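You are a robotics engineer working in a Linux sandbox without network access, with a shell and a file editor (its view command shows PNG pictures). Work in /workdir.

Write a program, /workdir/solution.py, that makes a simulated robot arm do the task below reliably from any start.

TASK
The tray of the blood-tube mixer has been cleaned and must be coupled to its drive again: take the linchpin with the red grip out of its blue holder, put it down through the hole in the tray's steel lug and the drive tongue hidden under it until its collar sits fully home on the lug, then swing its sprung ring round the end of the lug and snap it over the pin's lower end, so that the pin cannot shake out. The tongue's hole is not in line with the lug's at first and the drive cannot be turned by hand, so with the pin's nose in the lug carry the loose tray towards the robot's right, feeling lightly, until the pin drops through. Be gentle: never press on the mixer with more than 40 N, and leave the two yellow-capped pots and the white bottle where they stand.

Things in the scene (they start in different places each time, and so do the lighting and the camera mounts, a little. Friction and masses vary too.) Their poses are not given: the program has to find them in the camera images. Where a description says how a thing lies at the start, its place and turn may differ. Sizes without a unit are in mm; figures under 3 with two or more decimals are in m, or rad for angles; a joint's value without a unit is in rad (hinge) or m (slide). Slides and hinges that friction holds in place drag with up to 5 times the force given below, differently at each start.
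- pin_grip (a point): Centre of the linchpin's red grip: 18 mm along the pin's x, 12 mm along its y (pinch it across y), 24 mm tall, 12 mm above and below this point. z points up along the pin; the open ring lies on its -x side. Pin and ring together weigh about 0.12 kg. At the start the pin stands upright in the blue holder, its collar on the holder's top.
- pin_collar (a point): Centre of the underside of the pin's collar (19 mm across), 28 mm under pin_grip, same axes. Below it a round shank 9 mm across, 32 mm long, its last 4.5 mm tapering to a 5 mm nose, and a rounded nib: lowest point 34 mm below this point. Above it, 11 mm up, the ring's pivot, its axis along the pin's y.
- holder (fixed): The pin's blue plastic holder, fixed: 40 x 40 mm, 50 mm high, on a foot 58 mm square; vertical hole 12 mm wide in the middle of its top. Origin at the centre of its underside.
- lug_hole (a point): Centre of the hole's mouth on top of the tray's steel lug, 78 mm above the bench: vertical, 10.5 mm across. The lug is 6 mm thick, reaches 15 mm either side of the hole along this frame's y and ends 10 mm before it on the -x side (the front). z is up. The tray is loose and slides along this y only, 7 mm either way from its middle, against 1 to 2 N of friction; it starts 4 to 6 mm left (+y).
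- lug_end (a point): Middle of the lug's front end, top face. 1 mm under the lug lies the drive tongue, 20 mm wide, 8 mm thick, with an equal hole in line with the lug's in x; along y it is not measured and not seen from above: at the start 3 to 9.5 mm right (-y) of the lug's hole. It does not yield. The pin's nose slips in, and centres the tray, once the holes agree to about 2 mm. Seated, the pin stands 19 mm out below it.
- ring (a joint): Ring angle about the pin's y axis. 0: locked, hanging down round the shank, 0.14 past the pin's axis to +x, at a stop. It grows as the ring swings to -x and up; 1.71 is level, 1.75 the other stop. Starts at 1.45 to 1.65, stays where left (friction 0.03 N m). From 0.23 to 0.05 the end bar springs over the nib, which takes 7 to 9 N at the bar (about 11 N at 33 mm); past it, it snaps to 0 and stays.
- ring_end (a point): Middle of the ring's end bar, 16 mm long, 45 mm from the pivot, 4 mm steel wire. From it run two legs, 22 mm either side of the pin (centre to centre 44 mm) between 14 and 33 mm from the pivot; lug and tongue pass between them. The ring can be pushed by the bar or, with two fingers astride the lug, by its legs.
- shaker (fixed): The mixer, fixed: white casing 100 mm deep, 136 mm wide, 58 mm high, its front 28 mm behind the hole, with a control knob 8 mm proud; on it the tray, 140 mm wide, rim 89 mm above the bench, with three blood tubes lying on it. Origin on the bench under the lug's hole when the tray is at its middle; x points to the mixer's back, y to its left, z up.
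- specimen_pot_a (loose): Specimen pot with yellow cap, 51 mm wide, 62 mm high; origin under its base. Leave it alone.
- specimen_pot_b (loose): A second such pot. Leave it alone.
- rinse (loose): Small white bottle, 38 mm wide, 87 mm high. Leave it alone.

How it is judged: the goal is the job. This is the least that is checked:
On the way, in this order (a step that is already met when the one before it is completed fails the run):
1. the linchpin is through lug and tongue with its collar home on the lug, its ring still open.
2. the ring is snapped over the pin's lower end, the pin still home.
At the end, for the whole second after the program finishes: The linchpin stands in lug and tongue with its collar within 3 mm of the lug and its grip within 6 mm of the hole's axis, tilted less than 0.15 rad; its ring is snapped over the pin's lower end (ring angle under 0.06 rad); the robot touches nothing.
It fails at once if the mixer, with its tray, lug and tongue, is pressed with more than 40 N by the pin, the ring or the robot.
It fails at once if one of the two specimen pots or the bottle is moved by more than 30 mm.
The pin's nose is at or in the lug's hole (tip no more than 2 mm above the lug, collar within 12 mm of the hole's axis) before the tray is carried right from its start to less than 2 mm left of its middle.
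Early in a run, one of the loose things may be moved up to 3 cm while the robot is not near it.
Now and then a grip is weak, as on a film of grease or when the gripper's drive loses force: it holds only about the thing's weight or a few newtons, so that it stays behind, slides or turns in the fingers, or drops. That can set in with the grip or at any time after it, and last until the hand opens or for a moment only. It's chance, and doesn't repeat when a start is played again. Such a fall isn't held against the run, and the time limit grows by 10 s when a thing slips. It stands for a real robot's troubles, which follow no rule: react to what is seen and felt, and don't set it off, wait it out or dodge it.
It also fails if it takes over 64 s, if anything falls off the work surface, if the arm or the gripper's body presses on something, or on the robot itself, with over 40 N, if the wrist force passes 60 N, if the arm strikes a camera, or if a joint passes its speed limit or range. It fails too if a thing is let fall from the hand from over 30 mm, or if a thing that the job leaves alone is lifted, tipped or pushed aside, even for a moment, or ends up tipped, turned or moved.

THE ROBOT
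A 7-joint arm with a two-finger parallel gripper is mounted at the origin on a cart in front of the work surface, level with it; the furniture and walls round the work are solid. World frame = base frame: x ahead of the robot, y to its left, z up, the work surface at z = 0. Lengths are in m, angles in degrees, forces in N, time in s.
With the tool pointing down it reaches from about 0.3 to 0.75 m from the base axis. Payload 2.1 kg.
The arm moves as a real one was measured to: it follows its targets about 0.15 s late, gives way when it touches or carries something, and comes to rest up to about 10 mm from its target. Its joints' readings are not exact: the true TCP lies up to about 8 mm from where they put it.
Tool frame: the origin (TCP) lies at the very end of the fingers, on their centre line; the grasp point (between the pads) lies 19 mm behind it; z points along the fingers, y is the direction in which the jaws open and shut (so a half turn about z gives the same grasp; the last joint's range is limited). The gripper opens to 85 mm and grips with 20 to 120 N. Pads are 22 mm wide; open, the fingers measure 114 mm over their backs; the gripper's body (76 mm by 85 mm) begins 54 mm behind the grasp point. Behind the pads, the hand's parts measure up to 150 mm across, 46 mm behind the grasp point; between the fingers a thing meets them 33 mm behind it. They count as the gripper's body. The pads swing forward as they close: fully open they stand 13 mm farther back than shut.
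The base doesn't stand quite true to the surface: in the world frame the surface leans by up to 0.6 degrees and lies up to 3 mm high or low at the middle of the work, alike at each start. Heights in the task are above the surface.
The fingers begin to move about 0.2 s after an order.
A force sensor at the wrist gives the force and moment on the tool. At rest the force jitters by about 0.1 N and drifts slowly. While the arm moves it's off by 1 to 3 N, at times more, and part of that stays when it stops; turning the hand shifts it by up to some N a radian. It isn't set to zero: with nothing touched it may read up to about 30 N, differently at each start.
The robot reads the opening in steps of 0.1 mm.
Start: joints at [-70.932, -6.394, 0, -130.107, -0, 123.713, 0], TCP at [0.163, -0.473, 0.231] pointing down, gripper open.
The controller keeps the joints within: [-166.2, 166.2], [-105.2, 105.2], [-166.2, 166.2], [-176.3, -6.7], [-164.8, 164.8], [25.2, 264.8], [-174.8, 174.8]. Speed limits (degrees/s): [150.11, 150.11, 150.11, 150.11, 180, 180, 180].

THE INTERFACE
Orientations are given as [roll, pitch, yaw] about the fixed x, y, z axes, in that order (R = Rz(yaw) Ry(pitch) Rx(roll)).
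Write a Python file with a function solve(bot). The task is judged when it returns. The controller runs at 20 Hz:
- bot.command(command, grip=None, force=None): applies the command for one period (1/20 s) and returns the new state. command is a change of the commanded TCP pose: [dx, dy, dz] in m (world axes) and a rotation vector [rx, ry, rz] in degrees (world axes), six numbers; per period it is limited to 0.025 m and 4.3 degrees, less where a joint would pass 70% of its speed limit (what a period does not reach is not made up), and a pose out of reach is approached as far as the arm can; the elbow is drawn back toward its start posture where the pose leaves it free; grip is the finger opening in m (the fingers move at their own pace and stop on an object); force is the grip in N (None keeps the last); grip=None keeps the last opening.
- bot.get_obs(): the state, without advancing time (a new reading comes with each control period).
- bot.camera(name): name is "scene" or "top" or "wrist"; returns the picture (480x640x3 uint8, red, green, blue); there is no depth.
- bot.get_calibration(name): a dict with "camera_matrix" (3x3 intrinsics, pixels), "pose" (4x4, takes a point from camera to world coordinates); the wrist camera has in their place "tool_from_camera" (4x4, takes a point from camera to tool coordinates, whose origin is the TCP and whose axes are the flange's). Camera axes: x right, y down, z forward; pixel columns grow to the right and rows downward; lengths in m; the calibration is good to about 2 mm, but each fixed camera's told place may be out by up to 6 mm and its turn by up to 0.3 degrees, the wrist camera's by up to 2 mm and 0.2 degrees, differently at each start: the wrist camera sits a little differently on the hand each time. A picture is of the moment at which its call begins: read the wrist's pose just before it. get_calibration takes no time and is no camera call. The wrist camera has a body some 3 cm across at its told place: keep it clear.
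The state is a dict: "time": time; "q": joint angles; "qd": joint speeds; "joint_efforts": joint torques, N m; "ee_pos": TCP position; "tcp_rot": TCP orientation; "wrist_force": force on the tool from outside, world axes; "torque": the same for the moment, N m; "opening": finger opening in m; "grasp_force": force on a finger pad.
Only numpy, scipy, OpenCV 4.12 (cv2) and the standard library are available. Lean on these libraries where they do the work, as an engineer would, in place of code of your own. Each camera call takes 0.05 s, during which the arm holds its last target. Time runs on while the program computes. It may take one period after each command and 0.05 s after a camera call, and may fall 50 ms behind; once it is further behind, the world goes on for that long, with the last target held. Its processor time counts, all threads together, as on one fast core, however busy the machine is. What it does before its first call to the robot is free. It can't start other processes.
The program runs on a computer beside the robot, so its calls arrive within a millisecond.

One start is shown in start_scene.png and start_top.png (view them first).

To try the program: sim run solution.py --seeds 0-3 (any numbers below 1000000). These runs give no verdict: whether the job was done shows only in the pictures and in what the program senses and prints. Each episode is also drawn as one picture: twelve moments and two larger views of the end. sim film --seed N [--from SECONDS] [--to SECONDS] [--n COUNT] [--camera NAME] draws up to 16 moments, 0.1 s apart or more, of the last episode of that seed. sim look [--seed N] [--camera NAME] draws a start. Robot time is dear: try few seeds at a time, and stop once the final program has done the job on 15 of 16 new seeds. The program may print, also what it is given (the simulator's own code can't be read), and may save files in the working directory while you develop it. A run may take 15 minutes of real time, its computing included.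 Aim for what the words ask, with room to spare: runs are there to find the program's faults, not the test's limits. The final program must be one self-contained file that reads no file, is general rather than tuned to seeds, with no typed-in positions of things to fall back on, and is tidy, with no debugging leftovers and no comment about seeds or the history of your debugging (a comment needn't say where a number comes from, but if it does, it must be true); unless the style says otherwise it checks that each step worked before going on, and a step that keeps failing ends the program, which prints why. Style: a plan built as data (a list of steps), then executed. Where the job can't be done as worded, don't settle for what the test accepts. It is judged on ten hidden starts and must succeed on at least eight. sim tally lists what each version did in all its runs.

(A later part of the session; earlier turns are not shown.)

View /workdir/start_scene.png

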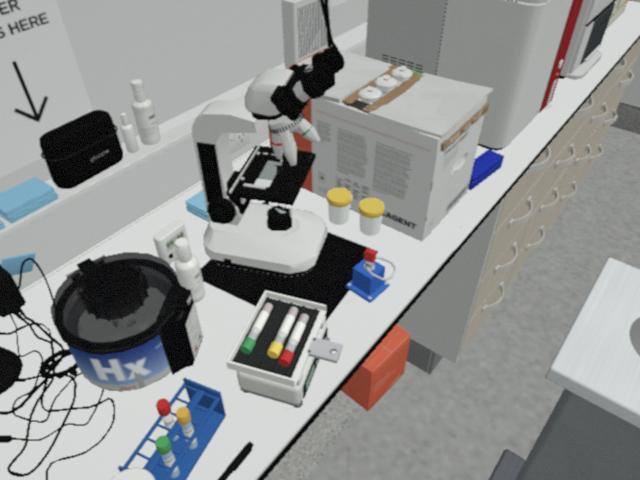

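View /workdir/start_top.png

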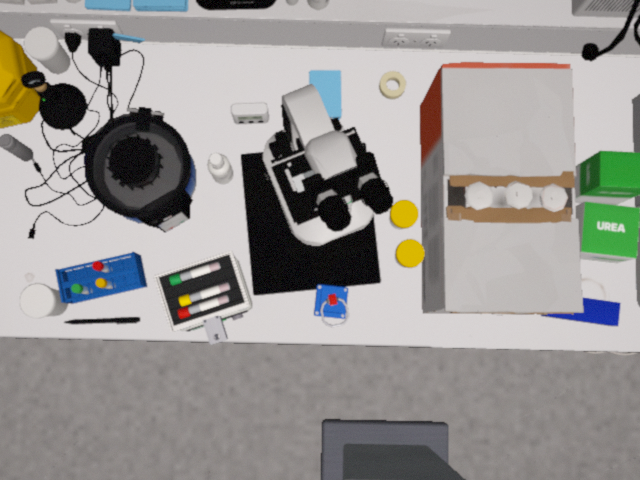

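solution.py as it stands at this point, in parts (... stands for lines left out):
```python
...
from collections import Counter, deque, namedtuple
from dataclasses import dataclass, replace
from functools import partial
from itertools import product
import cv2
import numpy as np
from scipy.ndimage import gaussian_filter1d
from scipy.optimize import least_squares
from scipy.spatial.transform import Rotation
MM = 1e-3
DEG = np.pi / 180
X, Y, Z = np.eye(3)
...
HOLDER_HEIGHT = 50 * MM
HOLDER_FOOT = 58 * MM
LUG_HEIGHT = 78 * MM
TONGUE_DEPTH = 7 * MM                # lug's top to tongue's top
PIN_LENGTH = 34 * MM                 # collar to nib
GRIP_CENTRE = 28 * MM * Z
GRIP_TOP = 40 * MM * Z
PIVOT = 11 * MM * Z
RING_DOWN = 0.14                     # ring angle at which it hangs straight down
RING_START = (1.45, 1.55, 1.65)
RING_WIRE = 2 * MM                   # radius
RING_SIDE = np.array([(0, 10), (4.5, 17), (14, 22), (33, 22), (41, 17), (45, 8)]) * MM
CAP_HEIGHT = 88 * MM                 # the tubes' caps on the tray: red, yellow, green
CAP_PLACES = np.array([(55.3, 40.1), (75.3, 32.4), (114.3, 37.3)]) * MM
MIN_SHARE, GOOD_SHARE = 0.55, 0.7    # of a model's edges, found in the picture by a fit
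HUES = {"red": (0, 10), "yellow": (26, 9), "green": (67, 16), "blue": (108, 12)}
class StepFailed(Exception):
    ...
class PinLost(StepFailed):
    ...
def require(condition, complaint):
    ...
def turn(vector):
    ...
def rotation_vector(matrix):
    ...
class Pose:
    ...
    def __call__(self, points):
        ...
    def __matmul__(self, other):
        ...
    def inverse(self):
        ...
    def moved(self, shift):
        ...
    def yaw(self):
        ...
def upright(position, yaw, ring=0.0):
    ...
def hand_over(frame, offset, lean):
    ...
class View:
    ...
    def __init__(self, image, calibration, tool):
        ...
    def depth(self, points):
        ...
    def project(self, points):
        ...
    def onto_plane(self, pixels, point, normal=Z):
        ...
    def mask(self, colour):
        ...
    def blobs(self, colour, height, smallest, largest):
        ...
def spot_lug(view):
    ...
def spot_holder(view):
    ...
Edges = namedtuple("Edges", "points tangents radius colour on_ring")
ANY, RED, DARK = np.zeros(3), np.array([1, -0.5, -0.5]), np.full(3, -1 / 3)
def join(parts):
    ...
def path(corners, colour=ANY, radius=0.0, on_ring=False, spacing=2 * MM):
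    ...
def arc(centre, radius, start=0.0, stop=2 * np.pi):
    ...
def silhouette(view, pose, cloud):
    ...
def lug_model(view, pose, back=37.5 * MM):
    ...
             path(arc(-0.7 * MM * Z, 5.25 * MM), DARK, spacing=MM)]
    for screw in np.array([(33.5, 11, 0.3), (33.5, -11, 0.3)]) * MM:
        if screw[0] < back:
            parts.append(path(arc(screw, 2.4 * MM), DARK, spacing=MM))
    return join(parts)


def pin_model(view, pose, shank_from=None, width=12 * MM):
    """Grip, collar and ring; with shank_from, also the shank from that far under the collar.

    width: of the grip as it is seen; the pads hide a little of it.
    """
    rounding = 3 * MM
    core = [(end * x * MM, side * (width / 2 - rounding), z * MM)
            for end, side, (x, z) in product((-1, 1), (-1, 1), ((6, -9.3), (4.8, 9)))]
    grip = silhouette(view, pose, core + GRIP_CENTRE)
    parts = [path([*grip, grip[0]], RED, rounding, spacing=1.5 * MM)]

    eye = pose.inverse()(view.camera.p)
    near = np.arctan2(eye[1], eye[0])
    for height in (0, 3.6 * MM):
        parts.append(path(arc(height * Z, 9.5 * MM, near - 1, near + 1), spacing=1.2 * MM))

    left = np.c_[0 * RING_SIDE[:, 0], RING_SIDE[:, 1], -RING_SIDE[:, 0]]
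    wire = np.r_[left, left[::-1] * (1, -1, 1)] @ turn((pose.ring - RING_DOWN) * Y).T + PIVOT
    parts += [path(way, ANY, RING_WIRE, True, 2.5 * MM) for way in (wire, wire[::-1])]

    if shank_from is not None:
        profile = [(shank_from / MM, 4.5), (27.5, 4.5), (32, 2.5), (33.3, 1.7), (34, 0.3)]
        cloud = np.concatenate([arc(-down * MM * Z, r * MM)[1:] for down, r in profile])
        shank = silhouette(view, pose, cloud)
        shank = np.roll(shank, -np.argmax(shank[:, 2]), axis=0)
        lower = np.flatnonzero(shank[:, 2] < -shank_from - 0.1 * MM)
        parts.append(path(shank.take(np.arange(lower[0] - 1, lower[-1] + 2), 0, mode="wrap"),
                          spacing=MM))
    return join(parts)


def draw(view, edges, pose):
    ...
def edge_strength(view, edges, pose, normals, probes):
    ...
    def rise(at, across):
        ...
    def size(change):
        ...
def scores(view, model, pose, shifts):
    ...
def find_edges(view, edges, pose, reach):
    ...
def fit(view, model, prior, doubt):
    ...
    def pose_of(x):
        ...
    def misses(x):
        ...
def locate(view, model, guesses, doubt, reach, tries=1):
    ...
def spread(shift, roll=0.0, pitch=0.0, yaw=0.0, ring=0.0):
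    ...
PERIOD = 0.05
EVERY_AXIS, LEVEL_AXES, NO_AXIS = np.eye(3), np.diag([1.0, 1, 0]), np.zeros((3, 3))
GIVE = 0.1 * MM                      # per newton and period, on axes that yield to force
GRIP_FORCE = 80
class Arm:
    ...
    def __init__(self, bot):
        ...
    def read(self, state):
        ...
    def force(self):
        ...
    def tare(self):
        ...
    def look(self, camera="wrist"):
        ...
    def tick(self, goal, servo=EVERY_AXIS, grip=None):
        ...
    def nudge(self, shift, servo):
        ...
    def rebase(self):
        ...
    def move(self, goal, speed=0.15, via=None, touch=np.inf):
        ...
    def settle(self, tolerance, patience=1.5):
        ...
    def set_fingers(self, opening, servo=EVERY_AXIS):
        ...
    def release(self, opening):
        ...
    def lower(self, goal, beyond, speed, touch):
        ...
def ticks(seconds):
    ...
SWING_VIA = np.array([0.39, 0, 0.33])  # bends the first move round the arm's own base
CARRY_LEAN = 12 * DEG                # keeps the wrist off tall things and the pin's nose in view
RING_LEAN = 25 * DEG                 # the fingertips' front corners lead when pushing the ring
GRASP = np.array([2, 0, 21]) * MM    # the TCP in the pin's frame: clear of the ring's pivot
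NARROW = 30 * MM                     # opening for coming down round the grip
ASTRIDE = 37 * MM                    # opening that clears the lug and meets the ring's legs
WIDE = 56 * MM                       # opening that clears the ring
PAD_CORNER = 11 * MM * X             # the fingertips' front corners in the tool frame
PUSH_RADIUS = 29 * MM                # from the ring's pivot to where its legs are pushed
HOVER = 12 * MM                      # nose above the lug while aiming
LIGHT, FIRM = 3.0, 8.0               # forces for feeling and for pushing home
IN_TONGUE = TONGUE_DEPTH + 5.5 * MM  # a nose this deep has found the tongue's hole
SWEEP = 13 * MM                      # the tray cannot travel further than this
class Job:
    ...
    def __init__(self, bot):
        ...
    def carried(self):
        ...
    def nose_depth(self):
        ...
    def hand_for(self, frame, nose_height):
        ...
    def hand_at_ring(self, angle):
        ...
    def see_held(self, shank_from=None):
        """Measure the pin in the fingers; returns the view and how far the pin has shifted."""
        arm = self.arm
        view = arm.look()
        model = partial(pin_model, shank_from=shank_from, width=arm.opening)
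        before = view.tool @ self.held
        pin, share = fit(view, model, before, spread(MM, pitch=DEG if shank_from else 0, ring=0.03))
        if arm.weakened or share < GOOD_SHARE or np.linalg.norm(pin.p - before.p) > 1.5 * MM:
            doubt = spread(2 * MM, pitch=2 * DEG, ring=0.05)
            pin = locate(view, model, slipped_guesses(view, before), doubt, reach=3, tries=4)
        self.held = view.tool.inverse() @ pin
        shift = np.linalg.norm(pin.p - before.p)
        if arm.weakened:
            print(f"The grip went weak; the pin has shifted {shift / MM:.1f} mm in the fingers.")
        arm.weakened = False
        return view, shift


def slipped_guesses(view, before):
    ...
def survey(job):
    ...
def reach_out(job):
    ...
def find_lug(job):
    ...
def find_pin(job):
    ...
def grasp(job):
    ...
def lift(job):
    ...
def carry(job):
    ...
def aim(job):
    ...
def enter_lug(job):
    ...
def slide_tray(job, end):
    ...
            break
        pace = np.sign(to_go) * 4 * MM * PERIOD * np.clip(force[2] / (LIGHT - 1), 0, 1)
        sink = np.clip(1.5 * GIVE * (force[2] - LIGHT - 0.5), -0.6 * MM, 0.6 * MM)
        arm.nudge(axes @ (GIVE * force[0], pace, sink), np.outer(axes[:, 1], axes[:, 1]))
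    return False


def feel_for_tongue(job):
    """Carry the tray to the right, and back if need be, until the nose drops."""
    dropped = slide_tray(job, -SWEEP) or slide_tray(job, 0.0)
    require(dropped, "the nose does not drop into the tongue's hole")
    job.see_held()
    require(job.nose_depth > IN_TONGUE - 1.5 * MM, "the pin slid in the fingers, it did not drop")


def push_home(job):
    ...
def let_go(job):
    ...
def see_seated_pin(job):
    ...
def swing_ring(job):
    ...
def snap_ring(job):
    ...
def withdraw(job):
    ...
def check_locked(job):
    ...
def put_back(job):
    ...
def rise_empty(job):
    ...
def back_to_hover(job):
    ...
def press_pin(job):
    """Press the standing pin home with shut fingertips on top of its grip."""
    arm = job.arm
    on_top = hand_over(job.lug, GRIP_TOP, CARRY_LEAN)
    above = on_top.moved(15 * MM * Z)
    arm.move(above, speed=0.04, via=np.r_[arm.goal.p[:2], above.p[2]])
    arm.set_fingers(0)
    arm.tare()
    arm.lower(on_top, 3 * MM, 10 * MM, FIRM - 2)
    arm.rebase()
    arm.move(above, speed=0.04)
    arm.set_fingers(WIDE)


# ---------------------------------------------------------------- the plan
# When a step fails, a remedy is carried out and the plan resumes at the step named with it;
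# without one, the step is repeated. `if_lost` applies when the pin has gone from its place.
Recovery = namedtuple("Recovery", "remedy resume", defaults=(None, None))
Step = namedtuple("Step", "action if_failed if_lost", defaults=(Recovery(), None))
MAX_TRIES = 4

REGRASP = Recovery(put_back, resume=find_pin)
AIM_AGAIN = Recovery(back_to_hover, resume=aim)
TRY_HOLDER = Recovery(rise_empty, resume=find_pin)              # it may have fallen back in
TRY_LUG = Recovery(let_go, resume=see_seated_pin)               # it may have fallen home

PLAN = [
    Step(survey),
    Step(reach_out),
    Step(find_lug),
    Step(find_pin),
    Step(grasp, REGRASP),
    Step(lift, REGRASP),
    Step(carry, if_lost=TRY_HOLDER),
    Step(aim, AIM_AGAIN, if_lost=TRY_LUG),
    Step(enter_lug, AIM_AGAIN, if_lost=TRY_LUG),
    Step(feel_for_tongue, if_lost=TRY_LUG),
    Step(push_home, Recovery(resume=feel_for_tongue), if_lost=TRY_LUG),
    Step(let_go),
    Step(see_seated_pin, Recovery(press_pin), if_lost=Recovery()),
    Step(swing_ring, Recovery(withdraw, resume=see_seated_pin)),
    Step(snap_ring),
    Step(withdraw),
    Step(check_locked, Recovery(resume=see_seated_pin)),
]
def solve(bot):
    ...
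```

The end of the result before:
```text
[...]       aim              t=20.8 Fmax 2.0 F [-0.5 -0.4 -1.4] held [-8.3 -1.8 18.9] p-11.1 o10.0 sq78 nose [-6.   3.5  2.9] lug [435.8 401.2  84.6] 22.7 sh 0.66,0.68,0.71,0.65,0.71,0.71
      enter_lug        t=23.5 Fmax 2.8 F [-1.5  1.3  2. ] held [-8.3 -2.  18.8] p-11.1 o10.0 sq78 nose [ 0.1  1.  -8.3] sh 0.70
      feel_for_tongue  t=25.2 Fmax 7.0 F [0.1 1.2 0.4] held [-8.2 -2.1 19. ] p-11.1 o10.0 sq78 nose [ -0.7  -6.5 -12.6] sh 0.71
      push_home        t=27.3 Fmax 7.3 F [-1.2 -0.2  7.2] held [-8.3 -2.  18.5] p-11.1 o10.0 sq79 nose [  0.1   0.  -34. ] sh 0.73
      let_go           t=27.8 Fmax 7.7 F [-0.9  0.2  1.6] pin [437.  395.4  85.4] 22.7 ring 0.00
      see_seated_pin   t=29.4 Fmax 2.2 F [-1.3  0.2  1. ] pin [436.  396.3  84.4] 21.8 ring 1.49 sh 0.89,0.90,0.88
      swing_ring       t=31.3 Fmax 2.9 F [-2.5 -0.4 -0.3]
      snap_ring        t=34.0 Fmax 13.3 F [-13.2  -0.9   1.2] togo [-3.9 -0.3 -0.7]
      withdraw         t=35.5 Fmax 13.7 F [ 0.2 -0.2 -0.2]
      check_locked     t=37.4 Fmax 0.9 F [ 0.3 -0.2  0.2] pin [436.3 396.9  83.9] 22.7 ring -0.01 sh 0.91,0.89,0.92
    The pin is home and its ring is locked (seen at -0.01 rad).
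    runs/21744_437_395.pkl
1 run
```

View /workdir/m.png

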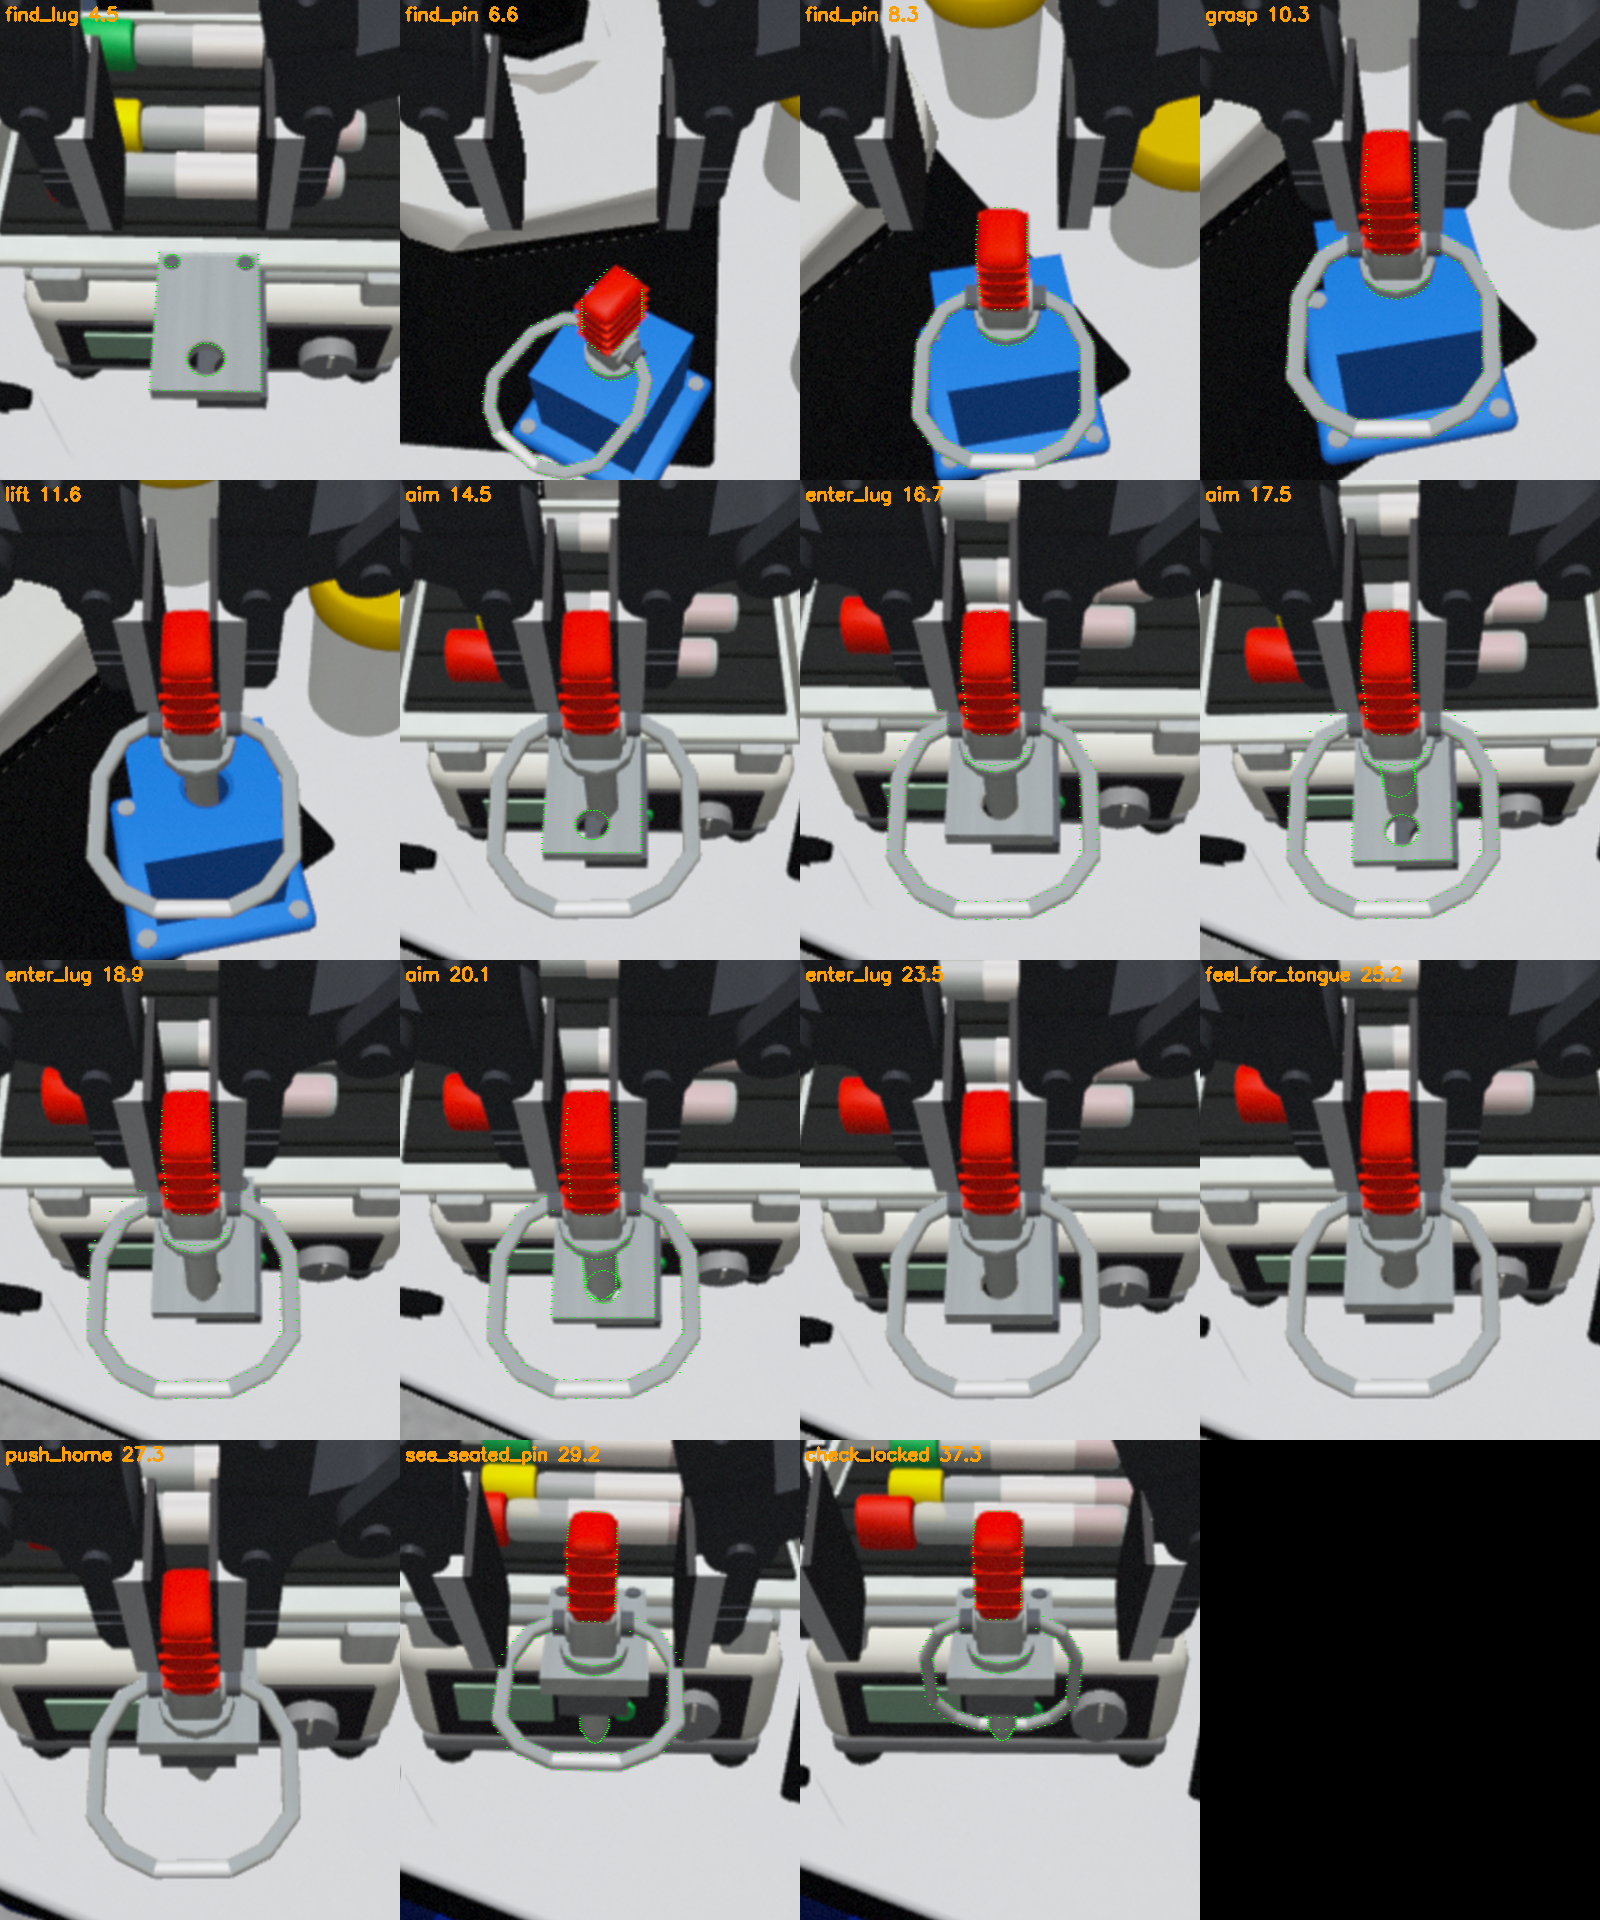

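```bash
cd /workdir; python3 - <<'E'
def rep(a,b):
    global s
    assert s.count(a)==1,(s.count(a),a); s=s.replace(a,b)
s=open('part1.py').read()
rep("shank_from=None, width=12 * MM):","shank_from=None, pinched=False):")
rep("    width: of the grip as it is seen; the pads hide a little of it.\n","    The pads hide the sides of a pinched grip, so then only its two ends are used.\n")
rep('''    core = [(end * x * MM, side * (width / 2 - rounding), z * MM)
            for end, side, (x, z) in product((-1, 1), (-1, 1), ((6, -9.3), (4.8, 9)))]
    grip = silhouette(view, pose, core + GRIP_CENTRE)
    parts = [path([*grip, grip[0]], RED, rounding, spacing=1.5 * MM)]
''','''    core = np.array([(end * x, side * 3, z) for end, side, (x, z)
                     in product((-1, 1), (-1, 1), ((6, -9.3), (4.8, 9)))]) * MM
    grip = silhouette(view, pose, core + GRIP_CENTRE)
    outline = path([*grip, grip[0]], RED, rounding, spacing=(0.4 if pinched else 1.5) * MM)
    used = np.abs(outline.tangents[:, 1]) >= (0.9 if pinched else 0)
    parts = [Edges(*(field[used] for field in outline))]
''')
open('part1.py','w').write(s)
s=open('part2.py').read()
rep("width=arm.opening","pinched=True")
open('part2.py','w').write(s)
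E
cat part1.py part2.py > solution.py
cat > t3.py <<'E'
from solution import *
import pickle,glob
np.set_printoptions(precision=1,suppress=True,linewidth=220)
def mk(x):
    n,o,im,c=x; return View(im,c,Pose(o['ee_pos'],Rotation.from_euler('xyz',o['tcp_rot'],degrees=True).as_matrix()))
def desc(v,p):
    h=v.tool.inverse()@p; e=Rotation.from_matrix(h.R@turn(np.pi*X)).as_euler('xyz',degrees=True); return '%s %s'%(h.p*1e3,e)
for f in sorted(glob.glob('runs/*.pkl')):
    r=pickle.load(open(f,'rb')); P=r['pics']; g=max(i for i,x in enumerate(P) if x[0]=='grasp')
    ft=[x for x in r['fits'] if x[0]==g-1][-1]; pin=Pose(*ft[2:]); v=mk(P[g]); seen=v.tool.inverse()@pin
    held=Pose(seen.p,(turn(-CARRY_LEAN*Y)@turn(np.pi*X)).T,seen.ring); print(f)
    for x in P[g:]:
        if x[0] not in('grasp','lift','aim','enter_lug','feel_for_tongue','push_home'): break
        v=mk(x); sf=.014 if x[0]=='aim' else None; m=partial(pin_model,shank_from=sf,pinched=True); b=v.tool@held
        if x[0]=='grasp': t=locate(v,m,[b],spread(2*MM,.3*DEG,0,DEG,.05),6);sh=0
        else: t,sh=fit(v,m,b,spread(MM,.3*DEG,DEG if sf else 0,.5*DEG,.03))
        try: w=locate(v,m,slipped_guesses(v,b),spread(2*MM,pitch=2*DEG,ring=.05),3,4)
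        except StepFailed as e: print(e);break
        nose=(t.inverse()(w(-PIN_LENGTH*Z))+PIN_LENGTH*Z)*1e3
        if x[0] in('grasp','aim') or np.linalg.norm(nose)>1.5 or sh<.8: print('  %-16s'%x[0],desc(v,t),'r%.2f sh %.2f'%(t.ring,sh),'| wide nose diff',nose)
        held=v.tool.inverse()@(w if np.linalg.norm(t.p-b.p)>.0015 and x[0]!='grasp' else t)
E
python3 t3.py; python3 - <<'E'
import pickle,glob,numpy as np
np.set_printoptions(precision=1,suppress=True,linewidth=200)
r=pickle.load(open(glob.glob('runs/21744*')[0],'rb'))
for l in r['log']:
    if l[0]=='grasp' and l[1]['time']>9.6: print('%.2f'%l[1]['time'],l[1]['ee_pos']*1e3,l[1]['wrist_force']-l[4],l[1]['opening'],l[1]['joint_efforts'])
E
sim film --seed 105 --from 6.5 --to 12.5 --n 4 --camera top; cp pics/$(ls -t pics|head -1) f.png;sim film --seed 105 --from 6.5 --to 12.5 --n 4 --camera scene; python3 -c "
import cv2,numpy as np,glob,os
a=cv2.imread('f.png');b=cv2.imread(max(glob.glob('pics/*'),key=os.path.getmtime));cv2.imwrite('f.png',cv2.resize(np.vstack([a,b]),None,fx=1.5,fy=1.5))"
```

View /workdir/f.png

```text
runs/20340_446_389.pkl
  grasp            [-7.7  0.3 18.9] [  0.2 -12.   -0.1] r1.46 sh 0.00 | wide nose diff [ 0.5 -0.1  0.2]
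  aim              [-7.5  0.3 19.2] [  0.2 -11.3   0. ] r1.46 sh 0.92 | wide nose diff [ 0.  0. -0.]
runs/20343_427_367.pkl
  grasp            [-6.7 -1.1 19.5] [  0.  -12.   -0.5] r1.49 sh 0.00 | wide nose diff [ 0.4 -0.1  0.2]
  aim              [-6.3 -0.9 20.1] [ -0.4 -11.6   0.2] r1.48 sh 0.92 | wide nose diff [-0.1  0.2  0.1]
runs/20418_405_355.pkl
  grasp            [-6.4 -1.2 19.2] [ -0.2 -12.    0.1] r1.58 sh 0.00 | wide nose diff [0.1 0.1 0.1]
  aim              [-6.1 -1.2 19.6] [ -0.4 -11.3  -0.1] r1.58 sh 0.89 | wide nose diff [-0.  -0.1 -0.1]
runs/20419_405_321.pkl
  grasp            [-6.6 -0.8 18.4] [ -0.1 -12.   -0.2] r1.56 sh 0.00 | wide nose diff [0.3 0.  0.1]
  aim              [-6.8 -0.9 18. ] [ -0.6 -11.6  -0.1] r1.40 sh 0.68 | wide nose diff [ 2.1  0.3 -3.9]
  enter_lug        [-6.6 -0.7 18. ] [ -0.6 -11.6   0.3] r1.37 sh 0.67 | wide nose diff [ 1.7  0.2 -4.1]
  feel_for_tongue  [-6.7 -0.7 17.2] [ -0.7 -11.6   0.5] r1.34 sh 0.64 | wide nose diff [ 2.2  0.2 -4.6]
  push_home        [-6.6 -0.6 17.3] [ -0.6 -11.6   0.7] r1.36 sh 0.63 | wide nose diff [ 1.8  0.1 -4.7]
runs/20421_468_408.pkl
  grasp            [-6.5 -1.1 19. ] [ -0.2 -12.    0.5] r1.60 sh 0.00 | wide nose diff [0.3 0.3 0.1]
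  aim              [-6.4 -1.1 19.4] [ -0.5 -11.5   0.5] r1.58 sh 0.94 | wide nose diff [ 0.  -0.  -0.1]
runs/20441_413_376.pkl
  grasp            [-6.7 -0.8 19.2] [ -0.2 -12.   -0.1] r1.62 sh 0.00 | wide nose diff [0.1 0.1 0.1]
  aim              [-6.6 -0.7 19.5] [ -0.3 -11.5   0.1] r1.61 sh 0.90 | wide nose diff [ 0.  -0.1 -0.1]
runs/20470_464_402.pkl
  grasp            [-6.6 -0.3 18.8] [  0.  -12.   -0.3] r1.51 sh 0.00 | wide nose diff [ 0.3 -0.1  0.1]
  aim              [-6.4 -0.3 19.2] [  0.  -11.3  -0.1] r1.50 sh 0.88 | wide nose diff [ 0. -0. -0.]
runs/20475_420_397.pkl
  grasp            [-7.4 -0.3 19. ] [  0.1 -12.   -0.2] r1.59 sh 0.00 | wide nose diff [ 0.1 -0.1  0. ]
  aim              [-7.  -0.3 19.9] [  0.2 -11.6  -0.4] r1.58 sh 0.88 | wide nose diff [ 0.1 -0.  -0.2]
runs/21094_481_357.pkl
  grasp            [-7.2 -1.  18.9] [ -0.1 -12.   -0.4] r1.46 sh 0.00 | wide nose diff [ 0.3 -0.   0.1]
  aim              [-7.1 -0.9 19.3] [ -0.2 -11.6  -0. ] r1.44 sh 0.89 | wide nose diff [ 0.1  0.1 -0. ]
  feel_for_tongue  [-7.1 -1.  19.4] [ -0.2 -11.6  -0.3] r1.44 sh 0.78 | wide nose diff [ 0.3 -0.1  0.3]
runs/21095_393_362.pkl
  grasp            [-6.8 -0.9 19.6] [  0.1 -12.   -0.2] r1.59 sh 0.00 | wide nose diff [ 0.1 -0.1  0.1]
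  aim              [-6.7 -0.8 20. ] [  0.1 -11.6  -0.2] r1.60 sh 0.93 | wide nose diff [ 0.1  0.1 -0. ]
runs/21096_457_315.pkl
  grasp            [-6.9 -0.9 19.5] [ -0.2 -12.   -0.2] r1.45 sh 0.00 | wide nose diff [0.5 0.1 0.1]
  aim              [-6.  -1.3 19.3] [-0.6 -9.6 -0.2] r1.35 sh 0.55 | wide nose diff [ 2.8  0.3 -4.6]
  enter_lug        [-6.1 -1.1 23.2] [-0.6 -9.6  0.2] r1.35 sh 0.77 | wide nose diff [ 2.7  0.1 -0.4]
runs/21100_477_362.pkl
  grasp            [-7.6 -0.6 19.6] [ -0.  -12.    0.1] r1.40 sh 0.00 | wide nose diff [0.8 0.  0.5]
  aim              [-7.4 -0.6 20.1] [ -0.1 -11.8  -0. ] r1.43 sh 0.80 | wide nose diff [0.1 0.1 0.2]
runs/21174_406_334.pkl
  grasp            [-6.7 -2.2 18.7] [ -0. -12.   0.] r1.49 sh 0.00 | wide nose diff [ 1.2 -0.   0.5]
  aim              [-7.3 -1.2 17.8] [ -0.1 -14.6   0.5] r1.50 sh 0.30 | wide nose diff [  6.3   3.3 -21.2]
the pin is not seen between the fingers
runs/21269_427_333.pkl
  grasp            [-6.9 -0.6 18.9] [ -0.1 -12.    0.3] r1.50 sh 0.00 | wide nose diff [0.3 0.1 0.1]
  aim              [-6.7 -0.5 22.3] [-0.1 -9.3  0.3] r1.47 sh 0.92 | wide nose diff [ 0.1 -0.  -0.2]
  push_home        [-5.9 -1.  19. ] [ 0.1 -9.3  0.8] r1.51 sh 0.41 | wide nose diff [-1.3 -0.6  6. ]
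runs/21385_411_356.pkl
  grasp            [-6.9 -1.  20. ] [  0.1 -12.   -0.1] r1.41 sh 0.00 | wide nose diff [ 0.5 -0.1  0.1]
  aim              [-6.7 -1.  20.4] [  0.2 -11.5  -0.2] r1.40 sh 0.93 | wide nose diff [ 0.  -0.  -0.1]
runs/21744_437_395.pkl
  grasp            [-8.5 -1.9 18.9] [ -0.1 -12.   -0. ] r1.48 sh 0.00 | wide nose diff [0.7 0.1 0.3]
  aim              [-8.4 -1.8 18.9] [ -1.1 -11.5   0.4] r1.46 sh 0.89 | wide nose diff [0.  0.4 0.1]
  aim              [-8.5 -1.9 18.6] [ -1.2 -11.3   0.1] r1.46 sh 0.85 | wide nose diff [ 0.   0.  -0.1]
  aim              [-8.4 -1.8 18.9] [ -1.2 -11.5   0.1] r1.47 sh 0.87 | wide nose diff [-0.1  0.1 -0. ]
9.65 [526.3 143.   80.1] [ 0.1 -0.   0. ] 0.030058 [  1.  -32.8  -0.7  19.3  -0.3   3.6   0.3]
9.70 [526.7 143.2  79.7] [0.4 0.3 0.5] 0.030058 [  1.  -32.6  -0.7  19.1  -0.3   3.6   0.4]
9.75 [527.  143.3  79.2] [0.1 0.1 0.7] 0.030058 [  1.  -32.3  -0.7  18.7  -0.3   3.6   0.4]
9.80 [527.3 143.4  78.6] [0.2 0.2 0.7] 0.030058 [  1.  -32.6  -0.7  18.6  -0.3   3.6   0.4]
9.85 [527.6 143.5  78. ] [0.2 0.2 0.5] 0.030058 [  1.1 -32.9  -0.7  18.7  -0.3   3.6   0.4]
9.90 [527.8 143.5  77.3] [ 0.2 -0.1  0.2] 0.030058 [  1.  -33.1  -0.6  18.6  -0.3   3.6   0.4]
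9.95 [528.1 143.6  76.9] [ 0.1 -0.1  0.4] 0.030058 [  1.1 -33.   -0.7  18.4  -0.3   3.6   0.4]
10.00 [528.3 143.7  76.7] [ 0.1 -0.   0.4] 0.030058 [  1.1 -33.1  -0.7  18.3  -0.3   3.7   0.4]
10.05 [528.5 143.7  76.5] [0.3 0.2 0.1] 0.030058 [  1.  -33.1  -0.7  18.3  -0.2   3.7   0.3]
10.10 [528.7 143.8  76.5] [0.3 0.2 0.2] 0.030058 [  1.  -33.   -0.7  18.2  -0.2   3.6   0.3]
10.15 [529.  143.8  76.7] [0.2 0.1 0.5] 0.030058 [  1.  -33.   -0.8  18.1  -0.2   3.6   0.3]
10.20 [529.2 143.8  76.8] [0.1 0.1 0.3] 0.024073 [  1.  -32.9  -0.7  18.   -0.2   3.7   0.3]
10.25 [529.4 143.8  76.8] [-0.2 -0.3  0.2] 0.016758000000000002 [  1.1 -32.9  -0.7  18.   -0.2   3.7   0.3]
10.30 [529.3 143.2  76.7] [-7.8 -3.6 13.9] 0.010108 [  1.6 -33.3   0.   18.7  -0.1   4.    0.3]
10.35 [529.5 142.5  76.8] [-2.6 -0.3  5. ] 0.009975000000000001 [  1.6 -32.9  -0.2  17.9  -0.2   3.8   0.3]
picture: /workdir/pics/part_1_105.png
picture: /workdir/pics/part_2_105.png
```

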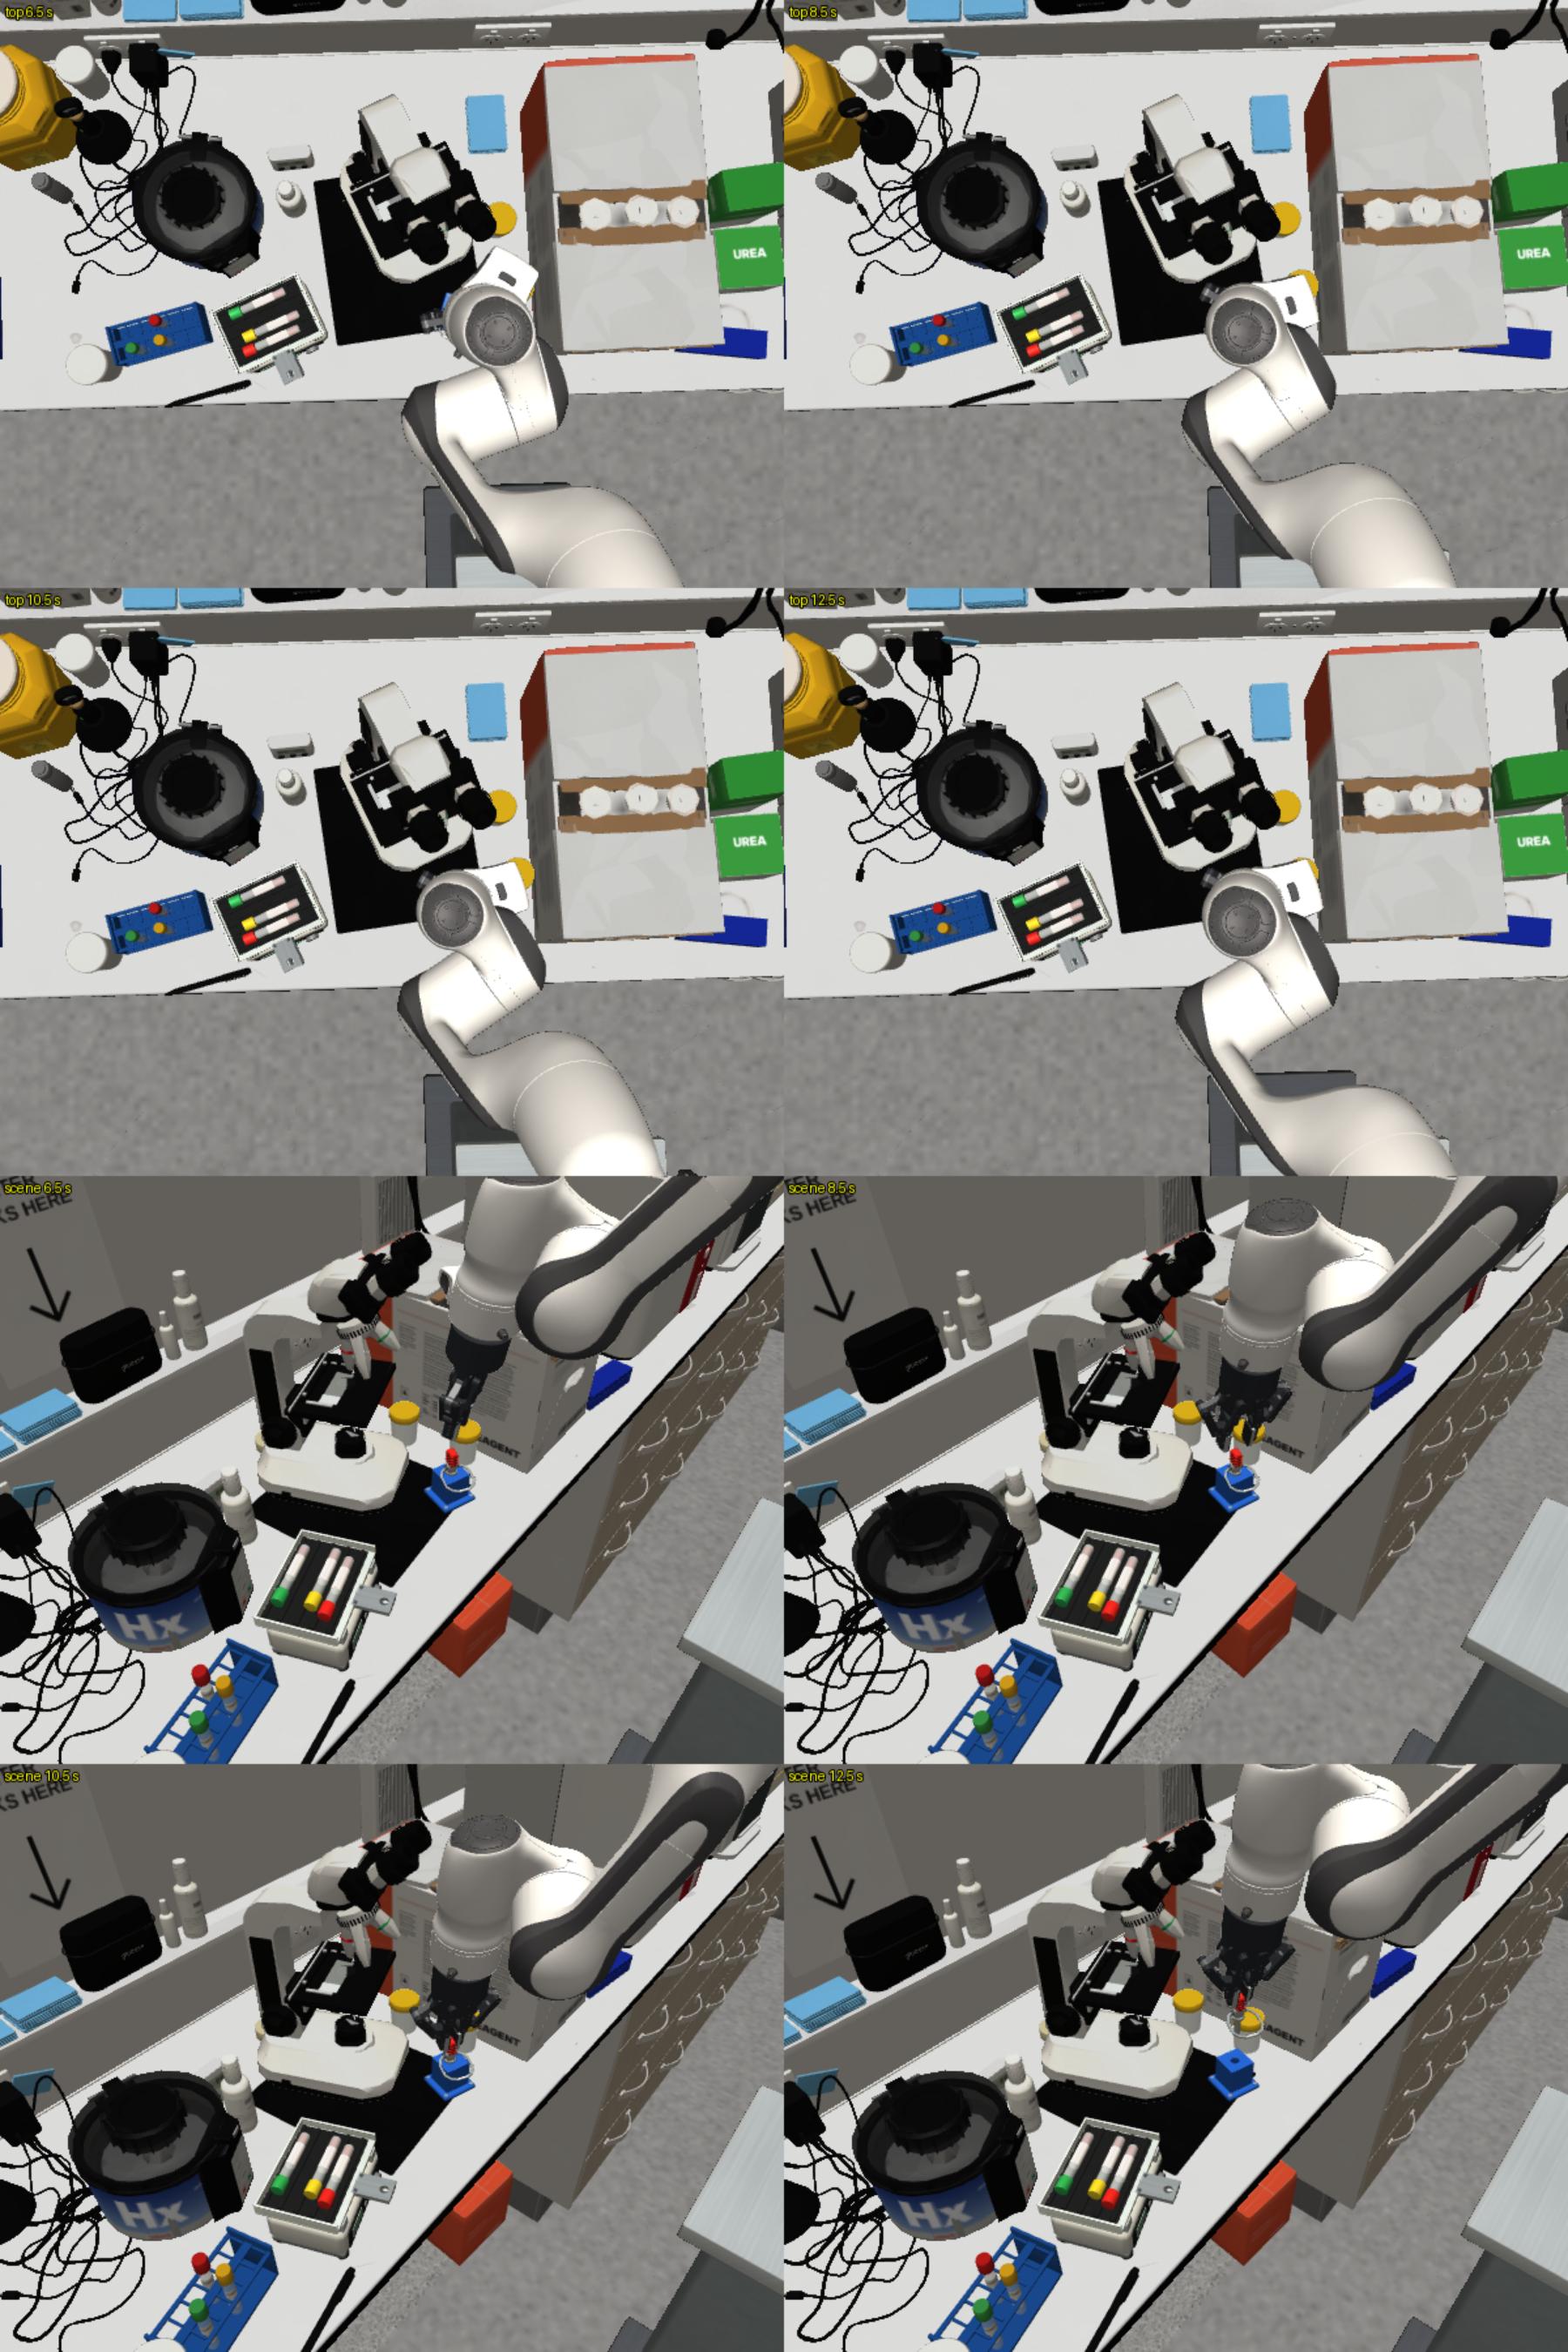

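```bash
cd /workdir; cat > t4.py <<'E'
from solution import *
import pickle,glob
np.set_printoptions(precision=3,suppress=True,linewidth=220)
d=pickle.load(open('data/start_0.pkl','rb'));T=View(*d['top'],None);S=View(*d['scene'],None)
def tri(a,b):
    A=0;B=0;L=[]
    for v,px in((T,a),(S,b)):
        r=v.onto_plane(px,0*Z)-v.camera.p;r/=np.linalg.norm(r);P=np.eye(3)-np.outer(r,r);A=A+P;B=B+P@v.camera.p;L.append((P,v.camera.p))
    x=np.linalg.solve(A,B);return x,np.linalg.norm(L[0][0]@(x-L[0][1]))
f=lambda x,y:(230+x/3,70+y/3);g=lambda x,y:(170+(x-600)/3,20+y/3)
e1=tri(f(350,445),g(1012,143));e2=tri(f(475,390),g(1040,88));print(e1,e2)
def fk(q):
    M=np.eye(4)
    for (a,dd,al),t in zip([(0,.333,0),(0,0,-90),(0,.316,90),(.0825,0,90),(-.0825,.384,-90),(0,0,90),(.088,.107,90)],np.radians(q)):
        c,s,ca,sa=np.cos(t),np.sin(t),np.cos(al*DEG),np.sin(al*DEG)
        M=M@np.array([[c,-s,0,a],[s*ca,c*ca,-sa,-sa*dd],[s*sa,c*sa,ca,ca*dd],[0,0,0,1]])
    return M
L=fk([-70.932,-6.394,0,-130.107,0,123.713,0])[2,3]-.231;print('flange',L)
# wrist solid in the tool frame: bump at 45 deg to tool +x/+y, plus housing cylinder
u=np.array([1,1,0])/2**.5;w=np.array([1,-1,0])/2**.5
pts=[u*r+w*s-Z*(L+h) for r in np.linspace(.04,.105,5) for s in(-.025,0,.025) for h in(.01,.03,.05)]
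pts+=[.048*np.array([np.cos(a),np.sin(a),0])-Z*(L+h) for a in np.linspace(0,6.28,16) for h in np.linspace(-.09,.17,14)]
pts=np.array(pts)
E=[e[0]+k*np.array([.02,.008,-.015]) for e in(e1,e2) for k in(0,1,2)]
def clear(h): return min(np.linalg.norm(h(pts)-e,axis=1).min() for e in E)*1e3-26
for lean in(12,17,20):
  for z in(.072,.1,.118,.135,.158):
    print(lean,z,[int(min(clear(hand_over(upright((x,y,z),yaw*DEG),(0,0,0),lean*DEG)) for y in np.arange(.11,.3,.02) for yaw in range(-30,41,10))) for x in(.45,.48,.5,.52,.535)])
print([np.round(pickle.load(open(f,'rb'))['fits'][2][2][:2],3) for f in glob.glob('runs/*')])
E
python3 t4.py
```

```text
(array([0.57 , 0.196, 0.362]), np.float64(0.004808812656877839)) (array([0.596, 0.14 , 0.362]), np.float64(0.004228727507926882))
flange 0.1737150379000518
12 0.072 [46, 29, 17, 4, -3]
12 0.1 [30, 5, -1, -15, -17]
12 0.118 [24, -4, -19, -21, -21]
12 0.135 [22, -6, -16, -21, -22]
12 0.158 [18, -10, -20, -20, -20]
17 0.072 [56, 35, 24, 12, 4]
17 0.1 [44, 16, 1, -8, -19]
17 0.118 [40, 11, -8, -20, -20]
17 0.135 [36, 7, -9, -21, -24]
17 0.158 [32, 2, -15, -19, -23]
20 0.072 [64, 40, 29, 17, 10]
20 0.1 [52, 24, 7, -4, -10]
20 0.118 [48, 20, 0, -18, -17]
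20 0.135 [43, 15, -4, -21, -18]
20 0.158 [40, 10, -9, -22, -22]
[array([0.451, 0.122]), array([0.45 , 0.163]), array([0.487, 0.231]), array([0.442, 0.201]), array([0.45 , 0.212]), array([0.454, 0.125]), array([0.451, 0.141]), array([0.455, 0.137]), array([0.47, 0.11]), array([0.525, 0.145]), array([0.44 , 0.164]), array([0.454, 0.118]), array([0.511, 0.2  ]), array([0.443, 0.179]), array([0.448, 0.295]), array([0.449, 0.135])]
```

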